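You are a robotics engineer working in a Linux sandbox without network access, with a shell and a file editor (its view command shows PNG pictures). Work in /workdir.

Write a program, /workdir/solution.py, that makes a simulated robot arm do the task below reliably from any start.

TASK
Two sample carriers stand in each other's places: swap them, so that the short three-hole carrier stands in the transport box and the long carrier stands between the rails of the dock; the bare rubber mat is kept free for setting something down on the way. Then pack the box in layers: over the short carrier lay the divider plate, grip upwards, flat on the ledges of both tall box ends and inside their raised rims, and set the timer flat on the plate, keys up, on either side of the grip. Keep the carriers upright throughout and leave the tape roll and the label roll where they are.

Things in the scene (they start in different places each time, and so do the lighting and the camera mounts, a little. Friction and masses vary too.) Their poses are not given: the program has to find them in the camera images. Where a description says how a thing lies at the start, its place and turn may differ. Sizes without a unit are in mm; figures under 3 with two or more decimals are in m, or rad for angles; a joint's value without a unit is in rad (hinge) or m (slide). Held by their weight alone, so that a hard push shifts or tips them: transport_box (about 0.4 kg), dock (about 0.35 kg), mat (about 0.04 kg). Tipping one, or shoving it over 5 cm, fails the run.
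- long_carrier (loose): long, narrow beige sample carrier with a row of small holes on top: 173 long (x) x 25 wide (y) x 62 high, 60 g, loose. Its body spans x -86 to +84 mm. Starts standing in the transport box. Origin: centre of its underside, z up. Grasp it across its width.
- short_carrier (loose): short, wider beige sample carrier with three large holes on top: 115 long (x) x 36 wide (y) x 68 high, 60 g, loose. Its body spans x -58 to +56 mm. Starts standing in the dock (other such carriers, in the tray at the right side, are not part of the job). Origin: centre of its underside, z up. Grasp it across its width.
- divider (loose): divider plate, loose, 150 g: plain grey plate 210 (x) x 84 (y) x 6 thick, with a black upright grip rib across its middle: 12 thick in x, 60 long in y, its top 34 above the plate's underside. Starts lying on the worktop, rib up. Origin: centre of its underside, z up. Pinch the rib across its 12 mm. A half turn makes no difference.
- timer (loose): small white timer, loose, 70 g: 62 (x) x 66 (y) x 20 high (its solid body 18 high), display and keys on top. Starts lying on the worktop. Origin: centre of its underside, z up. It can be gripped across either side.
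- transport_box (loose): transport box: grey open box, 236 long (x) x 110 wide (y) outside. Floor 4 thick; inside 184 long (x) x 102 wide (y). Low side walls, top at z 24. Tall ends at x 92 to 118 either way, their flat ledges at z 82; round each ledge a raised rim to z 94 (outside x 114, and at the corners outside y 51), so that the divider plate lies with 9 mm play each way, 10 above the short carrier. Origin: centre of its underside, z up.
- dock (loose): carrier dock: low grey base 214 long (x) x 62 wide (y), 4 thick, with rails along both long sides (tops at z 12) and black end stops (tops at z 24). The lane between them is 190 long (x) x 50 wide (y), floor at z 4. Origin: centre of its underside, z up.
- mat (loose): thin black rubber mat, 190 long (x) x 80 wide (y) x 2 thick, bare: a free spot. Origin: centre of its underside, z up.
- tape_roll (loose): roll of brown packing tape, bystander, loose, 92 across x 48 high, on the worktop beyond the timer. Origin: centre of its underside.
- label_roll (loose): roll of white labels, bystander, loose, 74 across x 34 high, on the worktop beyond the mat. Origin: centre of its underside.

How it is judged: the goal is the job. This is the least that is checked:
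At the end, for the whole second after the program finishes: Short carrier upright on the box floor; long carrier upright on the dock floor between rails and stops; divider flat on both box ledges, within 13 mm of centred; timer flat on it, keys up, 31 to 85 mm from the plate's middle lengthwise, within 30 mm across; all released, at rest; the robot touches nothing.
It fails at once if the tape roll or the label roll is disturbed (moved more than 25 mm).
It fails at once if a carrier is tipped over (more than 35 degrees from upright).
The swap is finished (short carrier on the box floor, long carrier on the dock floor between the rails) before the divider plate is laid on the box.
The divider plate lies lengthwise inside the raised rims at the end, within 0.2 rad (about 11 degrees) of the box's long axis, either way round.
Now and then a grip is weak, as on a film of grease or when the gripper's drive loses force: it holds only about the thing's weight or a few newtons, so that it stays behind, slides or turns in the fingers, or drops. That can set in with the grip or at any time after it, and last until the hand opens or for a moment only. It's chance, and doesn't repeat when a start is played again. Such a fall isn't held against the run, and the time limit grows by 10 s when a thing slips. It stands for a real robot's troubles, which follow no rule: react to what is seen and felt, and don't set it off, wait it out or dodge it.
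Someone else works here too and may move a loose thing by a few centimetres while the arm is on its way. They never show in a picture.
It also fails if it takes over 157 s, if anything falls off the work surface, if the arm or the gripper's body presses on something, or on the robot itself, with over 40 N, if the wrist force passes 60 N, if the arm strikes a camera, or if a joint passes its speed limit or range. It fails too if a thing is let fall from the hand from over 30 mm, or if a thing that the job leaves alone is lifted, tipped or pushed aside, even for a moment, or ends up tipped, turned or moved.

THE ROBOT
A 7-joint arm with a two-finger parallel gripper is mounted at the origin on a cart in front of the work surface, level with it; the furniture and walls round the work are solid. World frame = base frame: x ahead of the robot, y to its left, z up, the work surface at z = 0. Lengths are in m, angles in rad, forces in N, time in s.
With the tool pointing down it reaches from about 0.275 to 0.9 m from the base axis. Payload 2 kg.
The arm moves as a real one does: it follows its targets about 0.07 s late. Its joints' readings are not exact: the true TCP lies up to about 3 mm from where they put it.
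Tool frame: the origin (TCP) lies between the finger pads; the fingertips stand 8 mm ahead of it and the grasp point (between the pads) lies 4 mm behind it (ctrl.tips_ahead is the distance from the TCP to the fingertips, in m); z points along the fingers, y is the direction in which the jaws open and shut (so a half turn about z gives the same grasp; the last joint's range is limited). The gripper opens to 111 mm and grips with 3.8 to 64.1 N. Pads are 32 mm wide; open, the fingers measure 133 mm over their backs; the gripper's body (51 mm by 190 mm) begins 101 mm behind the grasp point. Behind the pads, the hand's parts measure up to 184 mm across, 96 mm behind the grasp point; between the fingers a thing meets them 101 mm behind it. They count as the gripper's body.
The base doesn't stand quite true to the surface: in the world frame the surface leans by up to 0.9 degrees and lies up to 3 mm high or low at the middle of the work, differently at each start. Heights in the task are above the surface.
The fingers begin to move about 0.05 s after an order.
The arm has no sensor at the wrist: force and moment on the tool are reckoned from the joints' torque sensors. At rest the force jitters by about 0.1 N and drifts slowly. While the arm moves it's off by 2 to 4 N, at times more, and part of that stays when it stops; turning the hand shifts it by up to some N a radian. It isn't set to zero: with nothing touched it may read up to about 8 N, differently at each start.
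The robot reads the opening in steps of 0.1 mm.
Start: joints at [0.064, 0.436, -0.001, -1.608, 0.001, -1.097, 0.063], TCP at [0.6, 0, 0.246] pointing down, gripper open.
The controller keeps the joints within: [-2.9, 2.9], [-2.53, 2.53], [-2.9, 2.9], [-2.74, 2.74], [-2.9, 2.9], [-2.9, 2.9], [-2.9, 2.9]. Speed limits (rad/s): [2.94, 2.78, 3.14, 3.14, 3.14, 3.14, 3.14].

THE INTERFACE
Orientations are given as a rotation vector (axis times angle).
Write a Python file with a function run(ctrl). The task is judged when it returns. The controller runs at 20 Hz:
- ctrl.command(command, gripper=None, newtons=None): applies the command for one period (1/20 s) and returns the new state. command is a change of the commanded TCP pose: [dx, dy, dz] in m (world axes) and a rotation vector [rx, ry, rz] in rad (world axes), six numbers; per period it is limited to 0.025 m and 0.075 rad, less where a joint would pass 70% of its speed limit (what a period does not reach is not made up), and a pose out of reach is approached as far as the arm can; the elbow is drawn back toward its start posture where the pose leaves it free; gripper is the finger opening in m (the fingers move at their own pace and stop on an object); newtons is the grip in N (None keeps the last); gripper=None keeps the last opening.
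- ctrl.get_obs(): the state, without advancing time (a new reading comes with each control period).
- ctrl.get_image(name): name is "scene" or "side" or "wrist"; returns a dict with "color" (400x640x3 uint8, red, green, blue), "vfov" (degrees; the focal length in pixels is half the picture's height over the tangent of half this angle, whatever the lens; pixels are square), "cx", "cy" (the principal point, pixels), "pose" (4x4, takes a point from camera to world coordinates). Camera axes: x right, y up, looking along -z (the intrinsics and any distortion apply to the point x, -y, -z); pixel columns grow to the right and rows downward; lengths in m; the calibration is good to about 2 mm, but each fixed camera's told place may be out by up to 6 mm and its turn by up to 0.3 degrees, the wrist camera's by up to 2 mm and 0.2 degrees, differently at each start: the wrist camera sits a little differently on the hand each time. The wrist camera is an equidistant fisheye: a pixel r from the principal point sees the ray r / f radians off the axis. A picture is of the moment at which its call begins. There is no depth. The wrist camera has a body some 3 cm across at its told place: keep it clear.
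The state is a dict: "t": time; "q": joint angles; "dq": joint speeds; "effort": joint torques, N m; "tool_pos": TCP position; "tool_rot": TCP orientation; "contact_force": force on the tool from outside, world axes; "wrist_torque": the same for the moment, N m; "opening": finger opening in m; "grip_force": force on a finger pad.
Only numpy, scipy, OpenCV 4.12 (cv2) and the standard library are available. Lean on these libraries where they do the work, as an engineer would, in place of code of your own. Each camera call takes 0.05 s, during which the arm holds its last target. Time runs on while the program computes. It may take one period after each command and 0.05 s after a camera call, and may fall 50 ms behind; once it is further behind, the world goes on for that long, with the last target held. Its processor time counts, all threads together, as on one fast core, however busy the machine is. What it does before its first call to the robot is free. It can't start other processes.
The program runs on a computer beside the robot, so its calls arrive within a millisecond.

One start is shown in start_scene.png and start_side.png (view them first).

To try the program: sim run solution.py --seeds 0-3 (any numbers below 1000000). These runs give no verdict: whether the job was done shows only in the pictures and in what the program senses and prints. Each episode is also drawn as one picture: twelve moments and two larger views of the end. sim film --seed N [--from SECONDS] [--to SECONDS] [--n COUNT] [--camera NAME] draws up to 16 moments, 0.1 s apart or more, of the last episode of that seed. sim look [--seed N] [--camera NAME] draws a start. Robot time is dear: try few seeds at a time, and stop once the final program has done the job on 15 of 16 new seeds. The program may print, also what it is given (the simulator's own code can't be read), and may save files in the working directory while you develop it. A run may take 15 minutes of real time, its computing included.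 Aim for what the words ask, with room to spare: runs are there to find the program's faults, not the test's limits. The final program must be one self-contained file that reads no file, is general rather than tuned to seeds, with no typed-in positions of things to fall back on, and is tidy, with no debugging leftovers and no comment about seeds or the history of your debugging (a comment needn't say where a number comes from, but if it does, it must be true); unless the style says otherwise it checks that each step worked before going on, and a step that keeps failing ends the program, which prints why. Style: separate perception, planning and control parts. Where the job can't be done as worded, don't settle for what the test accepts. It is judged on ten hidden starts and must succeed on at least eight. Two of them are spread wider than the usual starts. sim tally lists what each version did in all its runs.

View /workdir/start_scene.png

View /workdir/start_side.png

```bash
cd /workdir; ls -la; sim --help; nproc; python3 -c "import numpy, scipy, cv2; print(numpy.__version__, scipy.__version__, cv2.__version__)"
```

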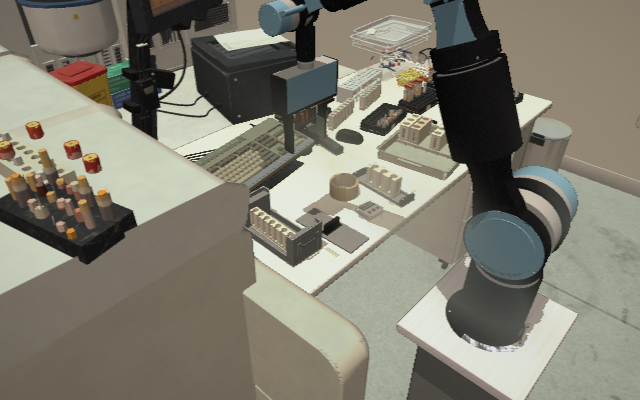

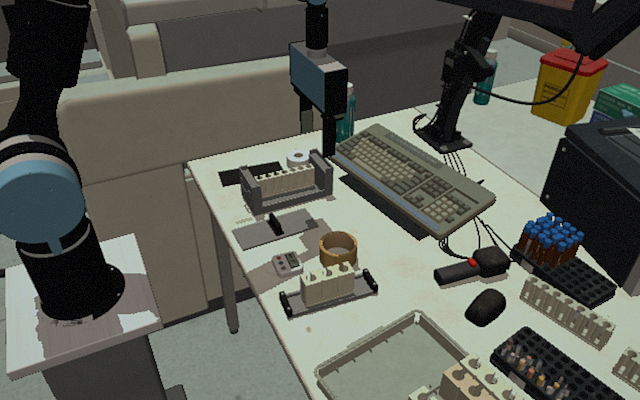

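```text
total 828
drwxr-xr-x  3 agent agent   4096 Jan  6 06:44 .
drwxr-xr-x 23 root  root    4096 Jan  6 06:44 ..
drwxr-xr-x  2 agent agent   4096 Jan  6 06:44 pics
-rw-r--r--  1 agent agent 362733 Jan  1  1970 start_scene.png
-rw-r--r--  1 agent agent 469372 Jan  1  1970 start_side.png
usage: sim [-h] {run,look,film,tally} ...

positional arguments:
  {run,look,film,tally}

options:
  -h, --help            show this help message and exit
4
2.3.5 1.16.1 4.12.0
```

```bash
cd /workdir; sim run --help; sim look --help; sim film --help; sim look --seed 0 --camera wrist; sim look --seed 1; ls pics
```

```text
usage: sim run [-h] [--seeds SEEDS] [--film] program

positional arguments:
  program

options:
  -h, --help     show this help message and exit
  --seeds SEEDS
  --film
usage: sim look [-h] [--seed SEED] [--camera CAMERA]

options:
  -h, --help       show this help message and exit
  --seed SEED
  --camera CAMERA
usage: sim film [-h] [--seed SEED] [--from START] [--to STOP] [--n N]
                [--camera CAMERA]

options:
  -h, --help       show this help message and exit
  --seed SEED
  --from START
  --to STOP
  --n N
  --camera CAMERA
picture: /workdir/pics/look_1.png
picture: /workdir/pics/look_2.png
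look_1.png
look_2.png
```

View /workdir/pics/look_1.png

View /workdir/pics/look_2.png

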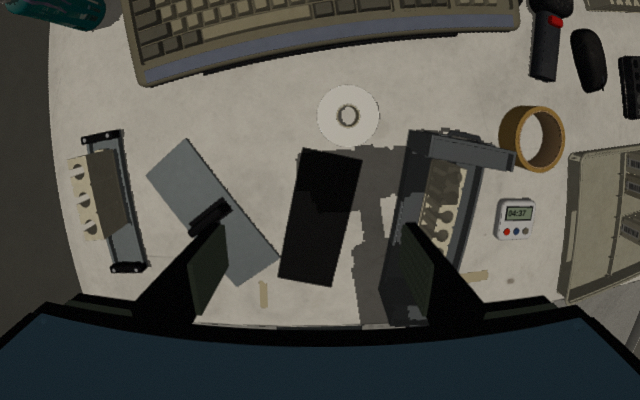

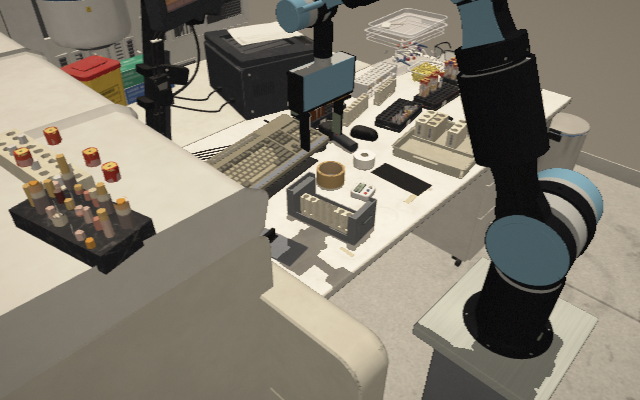

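```bash
cd /workdir; mkdir -p data; cat > probe.py <<'E'
import numpy as np, pickle, time, os
from scipy.spatial.transform import Rotation as R
def run(ctrl):
    o=ctrl.get_obs(); print(o, ctrl.tips_ahead, [a for a in dir(ctrl) if not a.startswith('_')])
    out=[]
    for n in ['scene','side','wrist']:
        im=ctrl.get_image(n); out.append((n,im,ctrl.get_obs()))
        print(n,{k:v for k,v in im.items() if k!='color'})
    T=np.eye(4);T[:3,:3]=R.from_rotvec(o['tool_rot']).as_matrix();T[:3,3]=o['tool_pos']
    print(np.linalg.inv(T)@im['pose'])
    pickle.dump(out,open('data/p%d.pkl'%len(os.listdir('data')),'wb'))
E
sim run probe.py --seeds 0; ls data pics
for s in 2 3 4 5 6 7; do sim look --seed $s --camera wrist; done
```

```text
seed 0: ran (1.45 s)
  peaks (forces smoothed over 0.04 s; joint_speed as a share of its limit): {'wrist_N': 0.01, 'joint_speed': 0.0}
  printed:
    {'t': 0.0, 'q': array([ 6.44055874e-02,  4.36299105e-01, -1.12495424e-03, -1.60822921e+00,
            7.31134685e-04, -1.09712908e+00,  6.30051703e-02]), 'dq': array([-1.03786296e-03, -4.36177018e-04, -9.46433925e-04,  5.03211129e-04,
            7.40132885e-04,  9.49322689e-04, -5.18250915e-06]), 'effort': array([ -2.04930494, -47.69537597,  -4.14681346,  15.96605341,
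            -1.51124814,  -0.64461305,  -0.05418938]), 'tool_pos': array([5.99985939e-01, 1.22329341e-04, 2.46451961e-01]), 'tool_rot': array([-3.14142183e+00, -7.42962286e-05,  1.18366671e-04]), 'contact_force': array([ 2.18695564,  2.96394476, -4.88554604]), 'wrist_torque': array([ 0.28190874, -0.3064266 , -0.06109339]), 'grip_force': 0.0, 'opening': 0.11114199999999999} 0.008 ['MotionError', 'command', 'get_image', 'get_obs', 'tips_ahead']
    scene {'vfov': 45.21092674337455, 'cx': 314.9004804025249, 'cy': 201.4899111729856, 'pose': array([[-0.74462626,  0.39363787, -0.53905562, -0.19398116],
           [-0.66694523, -0.47115029,  0.57723605,  0.79153036],
           [-0.02675425,  0.7893457 ,  0.61336578,  0.89666975],
           [ 0.        ,  0.        ,  0.        ,  1.        ]])}
    side {'vfov': 42.72006822437669, 'cx': 316.93531209669476, 'cy': 202.85388335559182, 'pose': array([[ 0.88372444,  0.30000252, -0.35920692,  0.10850585],
           [-0.46740195,  0.52671741, -0.71000295, -0.94488089],
           [-0.02380213,  0.79534097,  0.60569481,  0.83468468],
           [ 0.        ,  0.        ,  0.        ,  1.        ]])}
    wrist {'vfov': 61.404159292824744, 'cx': 321.598044624401, 'cy': 198.9552662105831, 'pose': array([[-8.27666909e-04,  9.65715771e-01,  2.59600394e-01,
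             6.83425472e-01],
           [-9.99999188e-01, -5.47721100e-04, -1.15070447e-03,
            -7.65891904e-03],
           [-9.69064837e-04, -2.59601135e-01,  9.65715440e-01,
             4.36441625e-01],
           [ 0.00000000e+00,  0.00000000e+00,  0.00000000e+00,
             1.00000000e+00]])}
    [[-8.74901300e-04  9.65735303e-01  2.59527567e-01  8.34248473e-02]
     [ 9.99999299e-01  6.37738867e-04  9.98020175e-04  7.75274077e-03]
     [ 7.98312500e-04  2.59528258e-01 -9.65735184e-01 -1.89997278e-01]
     [ 0.00000000e+00  0.00000000e+00  0.00000000e+00  1.00000000e+00]]
1 run
data:
p0.pkl

pics:
look_1.png
look_2.png
picture: /workdir/pics/look_3.png
picture: /workdir/pics/look_4.png
picture: /workdir/pics/look_5.png
picture: /workdir/pics/look_6.png
picture: /workdir/pics/look_7.png
picture: /workdir/pics/look_8.png
```

```bash
cd /workdir; python3 -c "
import cv2,numpy as np
I=[cv2.imread(f'pics/look_{i}.png') for i in range(3,9)]
cv2.imwrite('m.png',np.vstack([np.hstack(I[i:i+2]) for i in (0,2,4)]))"
```

View /workdir/m.png

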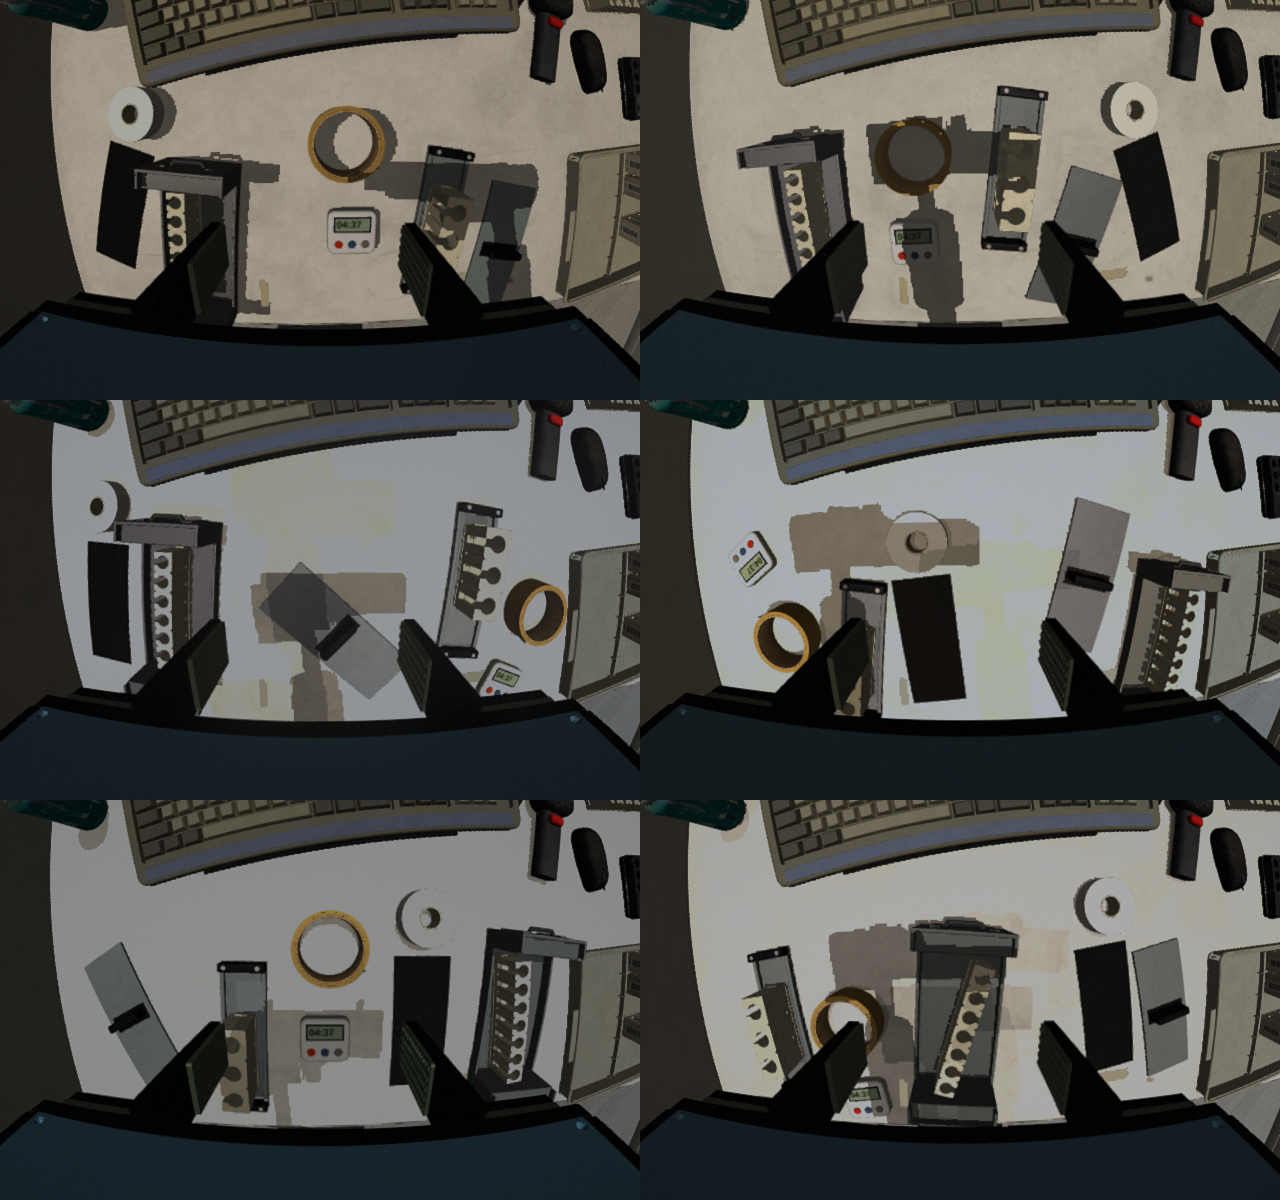

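```bash
cd /workdir; cat > probe.py <<'E'
import numpy as np, pickle, time, os
from scipy.spatial.transform import Rotation as R
def run(ctrl):
    o=ctrl.get_obs()
    out=[]
    for n in ['scene','side','wrist']:
        im=ctrl.get_image(n); out.append((n,im,ctrl.get_obs()))
    P=[o['tool_pos'].copy()]
    def go(p,v=0.4,g=None):
        p=np.array(p);p0=P[0];n=int(np.ceil(max(0.5,1.57*np.linalg.norm(p-p0)/v)*20))
        for i in range(n):
            s=.5-.5*np.cos(np.pi*(i+1)/n);q=p0+s*(p-p0)
            ctrl.command(np.r_[q-P[0],0,0,0],gripper=g);P[0]=q
        e=[]
        for i in range(5):
            o=ctrl.command(np.zeros(6));e.append(round(1e3*np.linalg.norm(o['tool_pos']-p),1))
        print(p,e,o['contact_force'].round(1),o['q'].round(2),o['opening'])
        out.append(('wrist',ctrl.get_image('wrist'),ctrl.get_obs()))
    for y in (0.22,0,-0.22): go([0.40,y,0.27])
    for y in (-0.27,-0.135,0,0.135,0.27): go([0.40,y,0.15])
    if len(os.listdir('data'))==1:
        for g in (0.08,0.06,0.036,0.012): go([0.40,0.0,0.2],g=g)
    pickle.dump(out,open('data/s%d_%d.pkl'%(len(os.listdir('data')),os.getpid()),'wb'))
E
sim run probe.py --seeds 0; sim run probe.py --seeds 2-7 | grep -v '^    \['; ls data pics
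```

```text
seed 0: ran (13.4 s)
  peaks (forces smoothed over 0.04 s; joint_speed as a share of its limit): {'wrist_N': 2.61, 'joint_speed': 0.32}
  printed:
    [0.4  0.22 0.27] [np.float64(3.2), np.float64(2.9), np.float64(1.5), np.float64(0.7), np.float64(1.5)] [ 1.8  3.7 -5.2] [ 0.56  0.16  0.03 -1.93 -0.01 -1.05  0.59] 0.11114199999999999
    [0.4  0.   0.27] [np.float64(3.3), np.float64(3.2), np.float64(2.0), np.float64(0.8), np.float64(0.4)] [ 2.2  3.1 -5.8] [ 0.27  0.1  -0.19 -2.01  0.02 -1.03  0.07] 0.11114199999999999
    [ 0.4  -0.22  0.27] [np.float64(3.3), np.float64(2.8), np.float64(1.0), np.float64(1.4), np.float64(2.4)] [ 0.9  3.7 -5.5] [-0.17  0.23 -0.29 -1.87  0.08 -1.05 -0.49] 0.11114199999999999
    [ 0.4  -0.27  0.15] [np.float64(4.8), np.float64(5.0), np.float64(2.8), np.float64(0.2), np.float64(2.2)] [ 1.1  2.9 -5.6] [-0.34  0.41 -0.22 -1.96  0.13 -0.78 -0.64] 0.11114199999999999
    [ 0.4   -0.135  0.15 ] [np.float64(5.2), np.float64(5.7), np.float64(3.6), np.float64(1.1), np.float64(1.3)] [ 1.7  2.6 -5.9] [-0.07  0.32 -0.2  -2.11  0.09 -0.72 -0.33] 0.11114199999999999
    [0.4  0.   0.15] [np.float64(3.1), np.float64(3.7), np.float64(2.2), np.float64(0.7), np.float64(1.4)] [ 1.8  3.5 -5.2] [ 0.22  0.27 -0.15 -2.17  0.06 -0.7   0.03] 0.11114199999999999
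    [0.4   0.135 0.15 ] [np.float64(1.9), np.float64(2.5), np.float64(1.3), np.float64(0.9), np.float64(2.1)] [ 2.2  3.2 -5.4] [ 0.49  0.3  -0.1  -2.13  0.04 -0.72  0.37] 0.11114199999999999
    [0.4  0.27 0.15] [np.float64(2.1), np.float64(2.5), np.float64(1.2), np.float64(0.7), np.float64(1.8)] [ 1.7  3.  -4.6] [ 0.71  0.37 -0.05 -2.    0.02 -0.77  0.65] 0.11114199999999999
    [0.4 0.  0.2] [np.float64(3.6), np.float64(3.5), np.float64(2.4), np.float64(1.1), np.float64(0.5)] [ 1.4  2.6 -5.4] [ 0.28  0.2  -0.2  -2.1   0.06 -0.84  0.04] 0.08003199999999999
    [0.4 0.  0.2] [np.float64(0.5), np.float64(0.4), np.float64(0.3), np.float64(0.2), np.float64(0.2)] [ 1.5  2.5 -5.1] [ 0.26  0.2  -0.19 -2.1   0.05 -0.84  0.04] 0.060024
    [0.4 0.  0.2] [np.float64(0.1), np.float64(0.1), np.float64(0.1), np.float64(0.1), np.float64(0.1)] [ 1.6  2.4 -5.1] [ 0.26  0.2  -0.18 -2.11  0.05 -0.84  0.05] 0.03599
    [0.4 0.  0.2] [np.float64(0.1), np.float64(0.1), np.float64(0.1), np.float64(0.1), np.float64(0.1)] [ 1.5  2.6 -5.1] [ 0.25  0.19 -0.17 -2.11  0.04 -0.84  0.05] 0.011956
seed 0 drawn, picture: /workdir/pics/film_2_0.png
1 run
seed 2: ran (9.6 s)
  peaks (forces smoothed over 0.04 s; joint_speed as a share of its limit): {'wrist_N': 2.61, 'joint_speed': 0.32}; upsets: ['divider was moved 19 mm at 4.5 s']
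  printed:
seed 3: ran (9.6 s)
  peaks (forces smoothed over 0.04 s; joint_speed as a share of its limit): {'wrist_N': 2.6, 'joint_speed': 0.32}
  printed:
seed 4: ran (9.6 s)
  peaks (forces smoothed over 0.04 s; joint_speed as a share of its limit): {'wrist_N': 2.61, 'joint_speed': 0.32}
  printed:
seed 5: ran (9.6 s)
  peaks (forces smoothed over 0.04 s; joint_speed as a share of its limit): {'wrist_N': 2.61, 'joint_speed': 0.32}
  printed:
seed 6: ran (9.6 s)
  peaks (forces smoothed over 0.04 s; joint_speed as a share of its limit): {'wrist_N': 2.61, 'joint_speed': 0.32}
  printed:
seed 7: ran (9.6 s)
  peaks (forces smoothed over 0.04 s; joint_speed as a share of its limit): {'wrist_N': 2.61, 'joint_speed': 0.32}
  printed:
seed 2 drawn, picture: /workdir/pics/film_8_2.png
seed 3 drawn, picture: /workdir/pics/film_8_3.png
seed 4 drawn, picture: /workdir/pics/film_8_4.png
seed 5 drawn, picture: /workdir/pics/film_8_5.png
seed 6 drawn, picture: /workdir/pics/film_8_6.png
seed 7 drawn, picture: /workdir/pics/film_8_7.png
6 run
data:
p0.pkl
s1_1008.pkl
s2_1032.pkl
s3_1034.pkl
s4_1036.pkl
s5_1031.pkl
s6_1063.pkl
s7_1071.pkl

pics:
film_2_0.png
film_8_2.png
film_8_3.png
film_8_4.png
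film_8_5.png
film_8_6.png
film_8_7.png
look_1.png
look_2.png
look_3.png
look_4.png
look_5.png
look_6.png
look_7.png
look_8.png
```

```bash
cd /workdir; python3 -c "
import cv2,numpy as np,pickle
d=pickle.load(open('data/s1_1008.pkl','rb'))
I=[x[1]['color'][...,::-1] for x in d[3:]]
cv2.imwrite('m.png',np.vstack([np.hstack(I[i:i+3]) for i in (0,3,6,9)]))"
```

View /workdir/m.png

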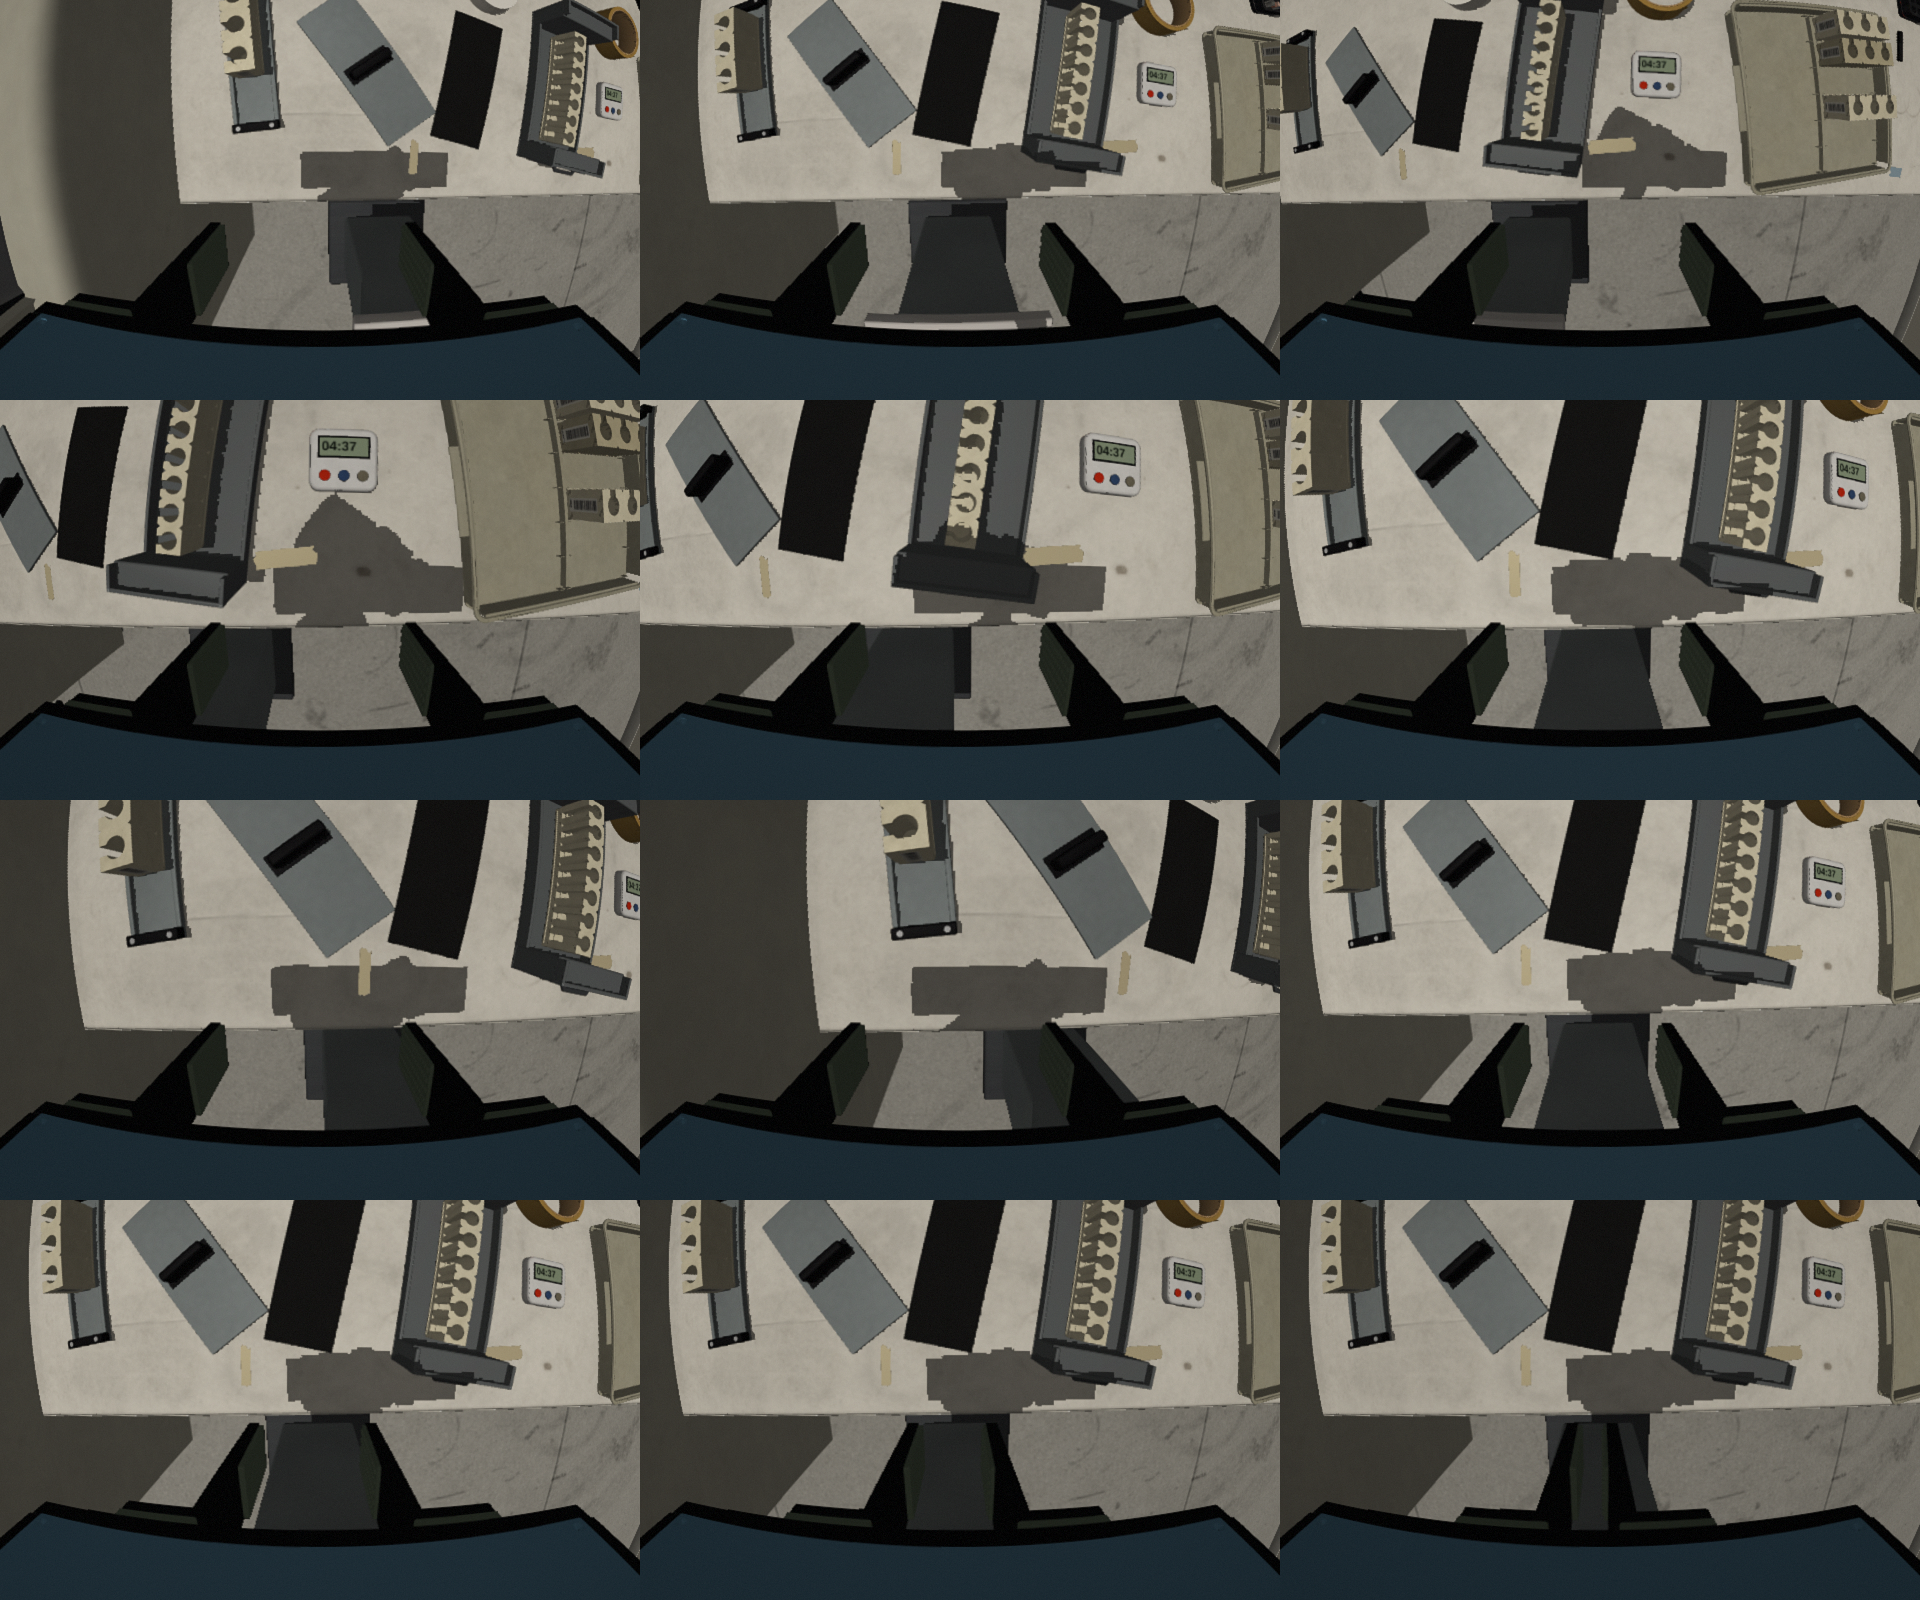

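```bash
cd /workdir; cat > dev.py <<'E'
import cv2,numpy as np,pickle,glob
def proj(im,P):
    T=im['pose'];c=(P-T[:3,3])@T[:3,:3];x,y,z=c[...,0],-c[...,1],-c[...,2]
    f=200/np.tan(np.radians(im['vfov'])/2);r=np.hypot(x,y);k=f*np.arctan2(r,z)/np.maximum(r,1e-9)
    return np.stack([im['cx']+k*x,im['cy']+k*y],-1)
def ortho(im,z,xr=(0.35,0.8),yr=(-0.45,0.45),res=0.001):
    X,Y=np.meshgrid(np.arange(xr[1],xr[0],-res),np.arange(yr[1],yr[0],-res),indexing='ij')
    uv=proj(im,np.stack([X,Y,X*0+z],-1)).astype(np.float32)
    return cv2.remap(im['color'],uv,None,cv2.INTER_CUBIC)[...,::-1].copy()
E
python3 -c "
from dev import *
I=[]
for f in sorted(glob.glob('data/s*'))[:6]:
    d=pickle.load(open(f,'rb'));o=ortho(d[2][1],0)
    for x in range(0,450,100): cv2.line(o,(0,x),(900,x),(0,0,255))
    for x in range(50,900,100): cv2.line(o,(x,0),(x,450),(0,0,255))
    I.append(o)
cv2.imwrite('m.png',np.vstack([np.hstack(I[i:i+2]) for i in (0,2,4)]))"
```

View /workdir/m.png

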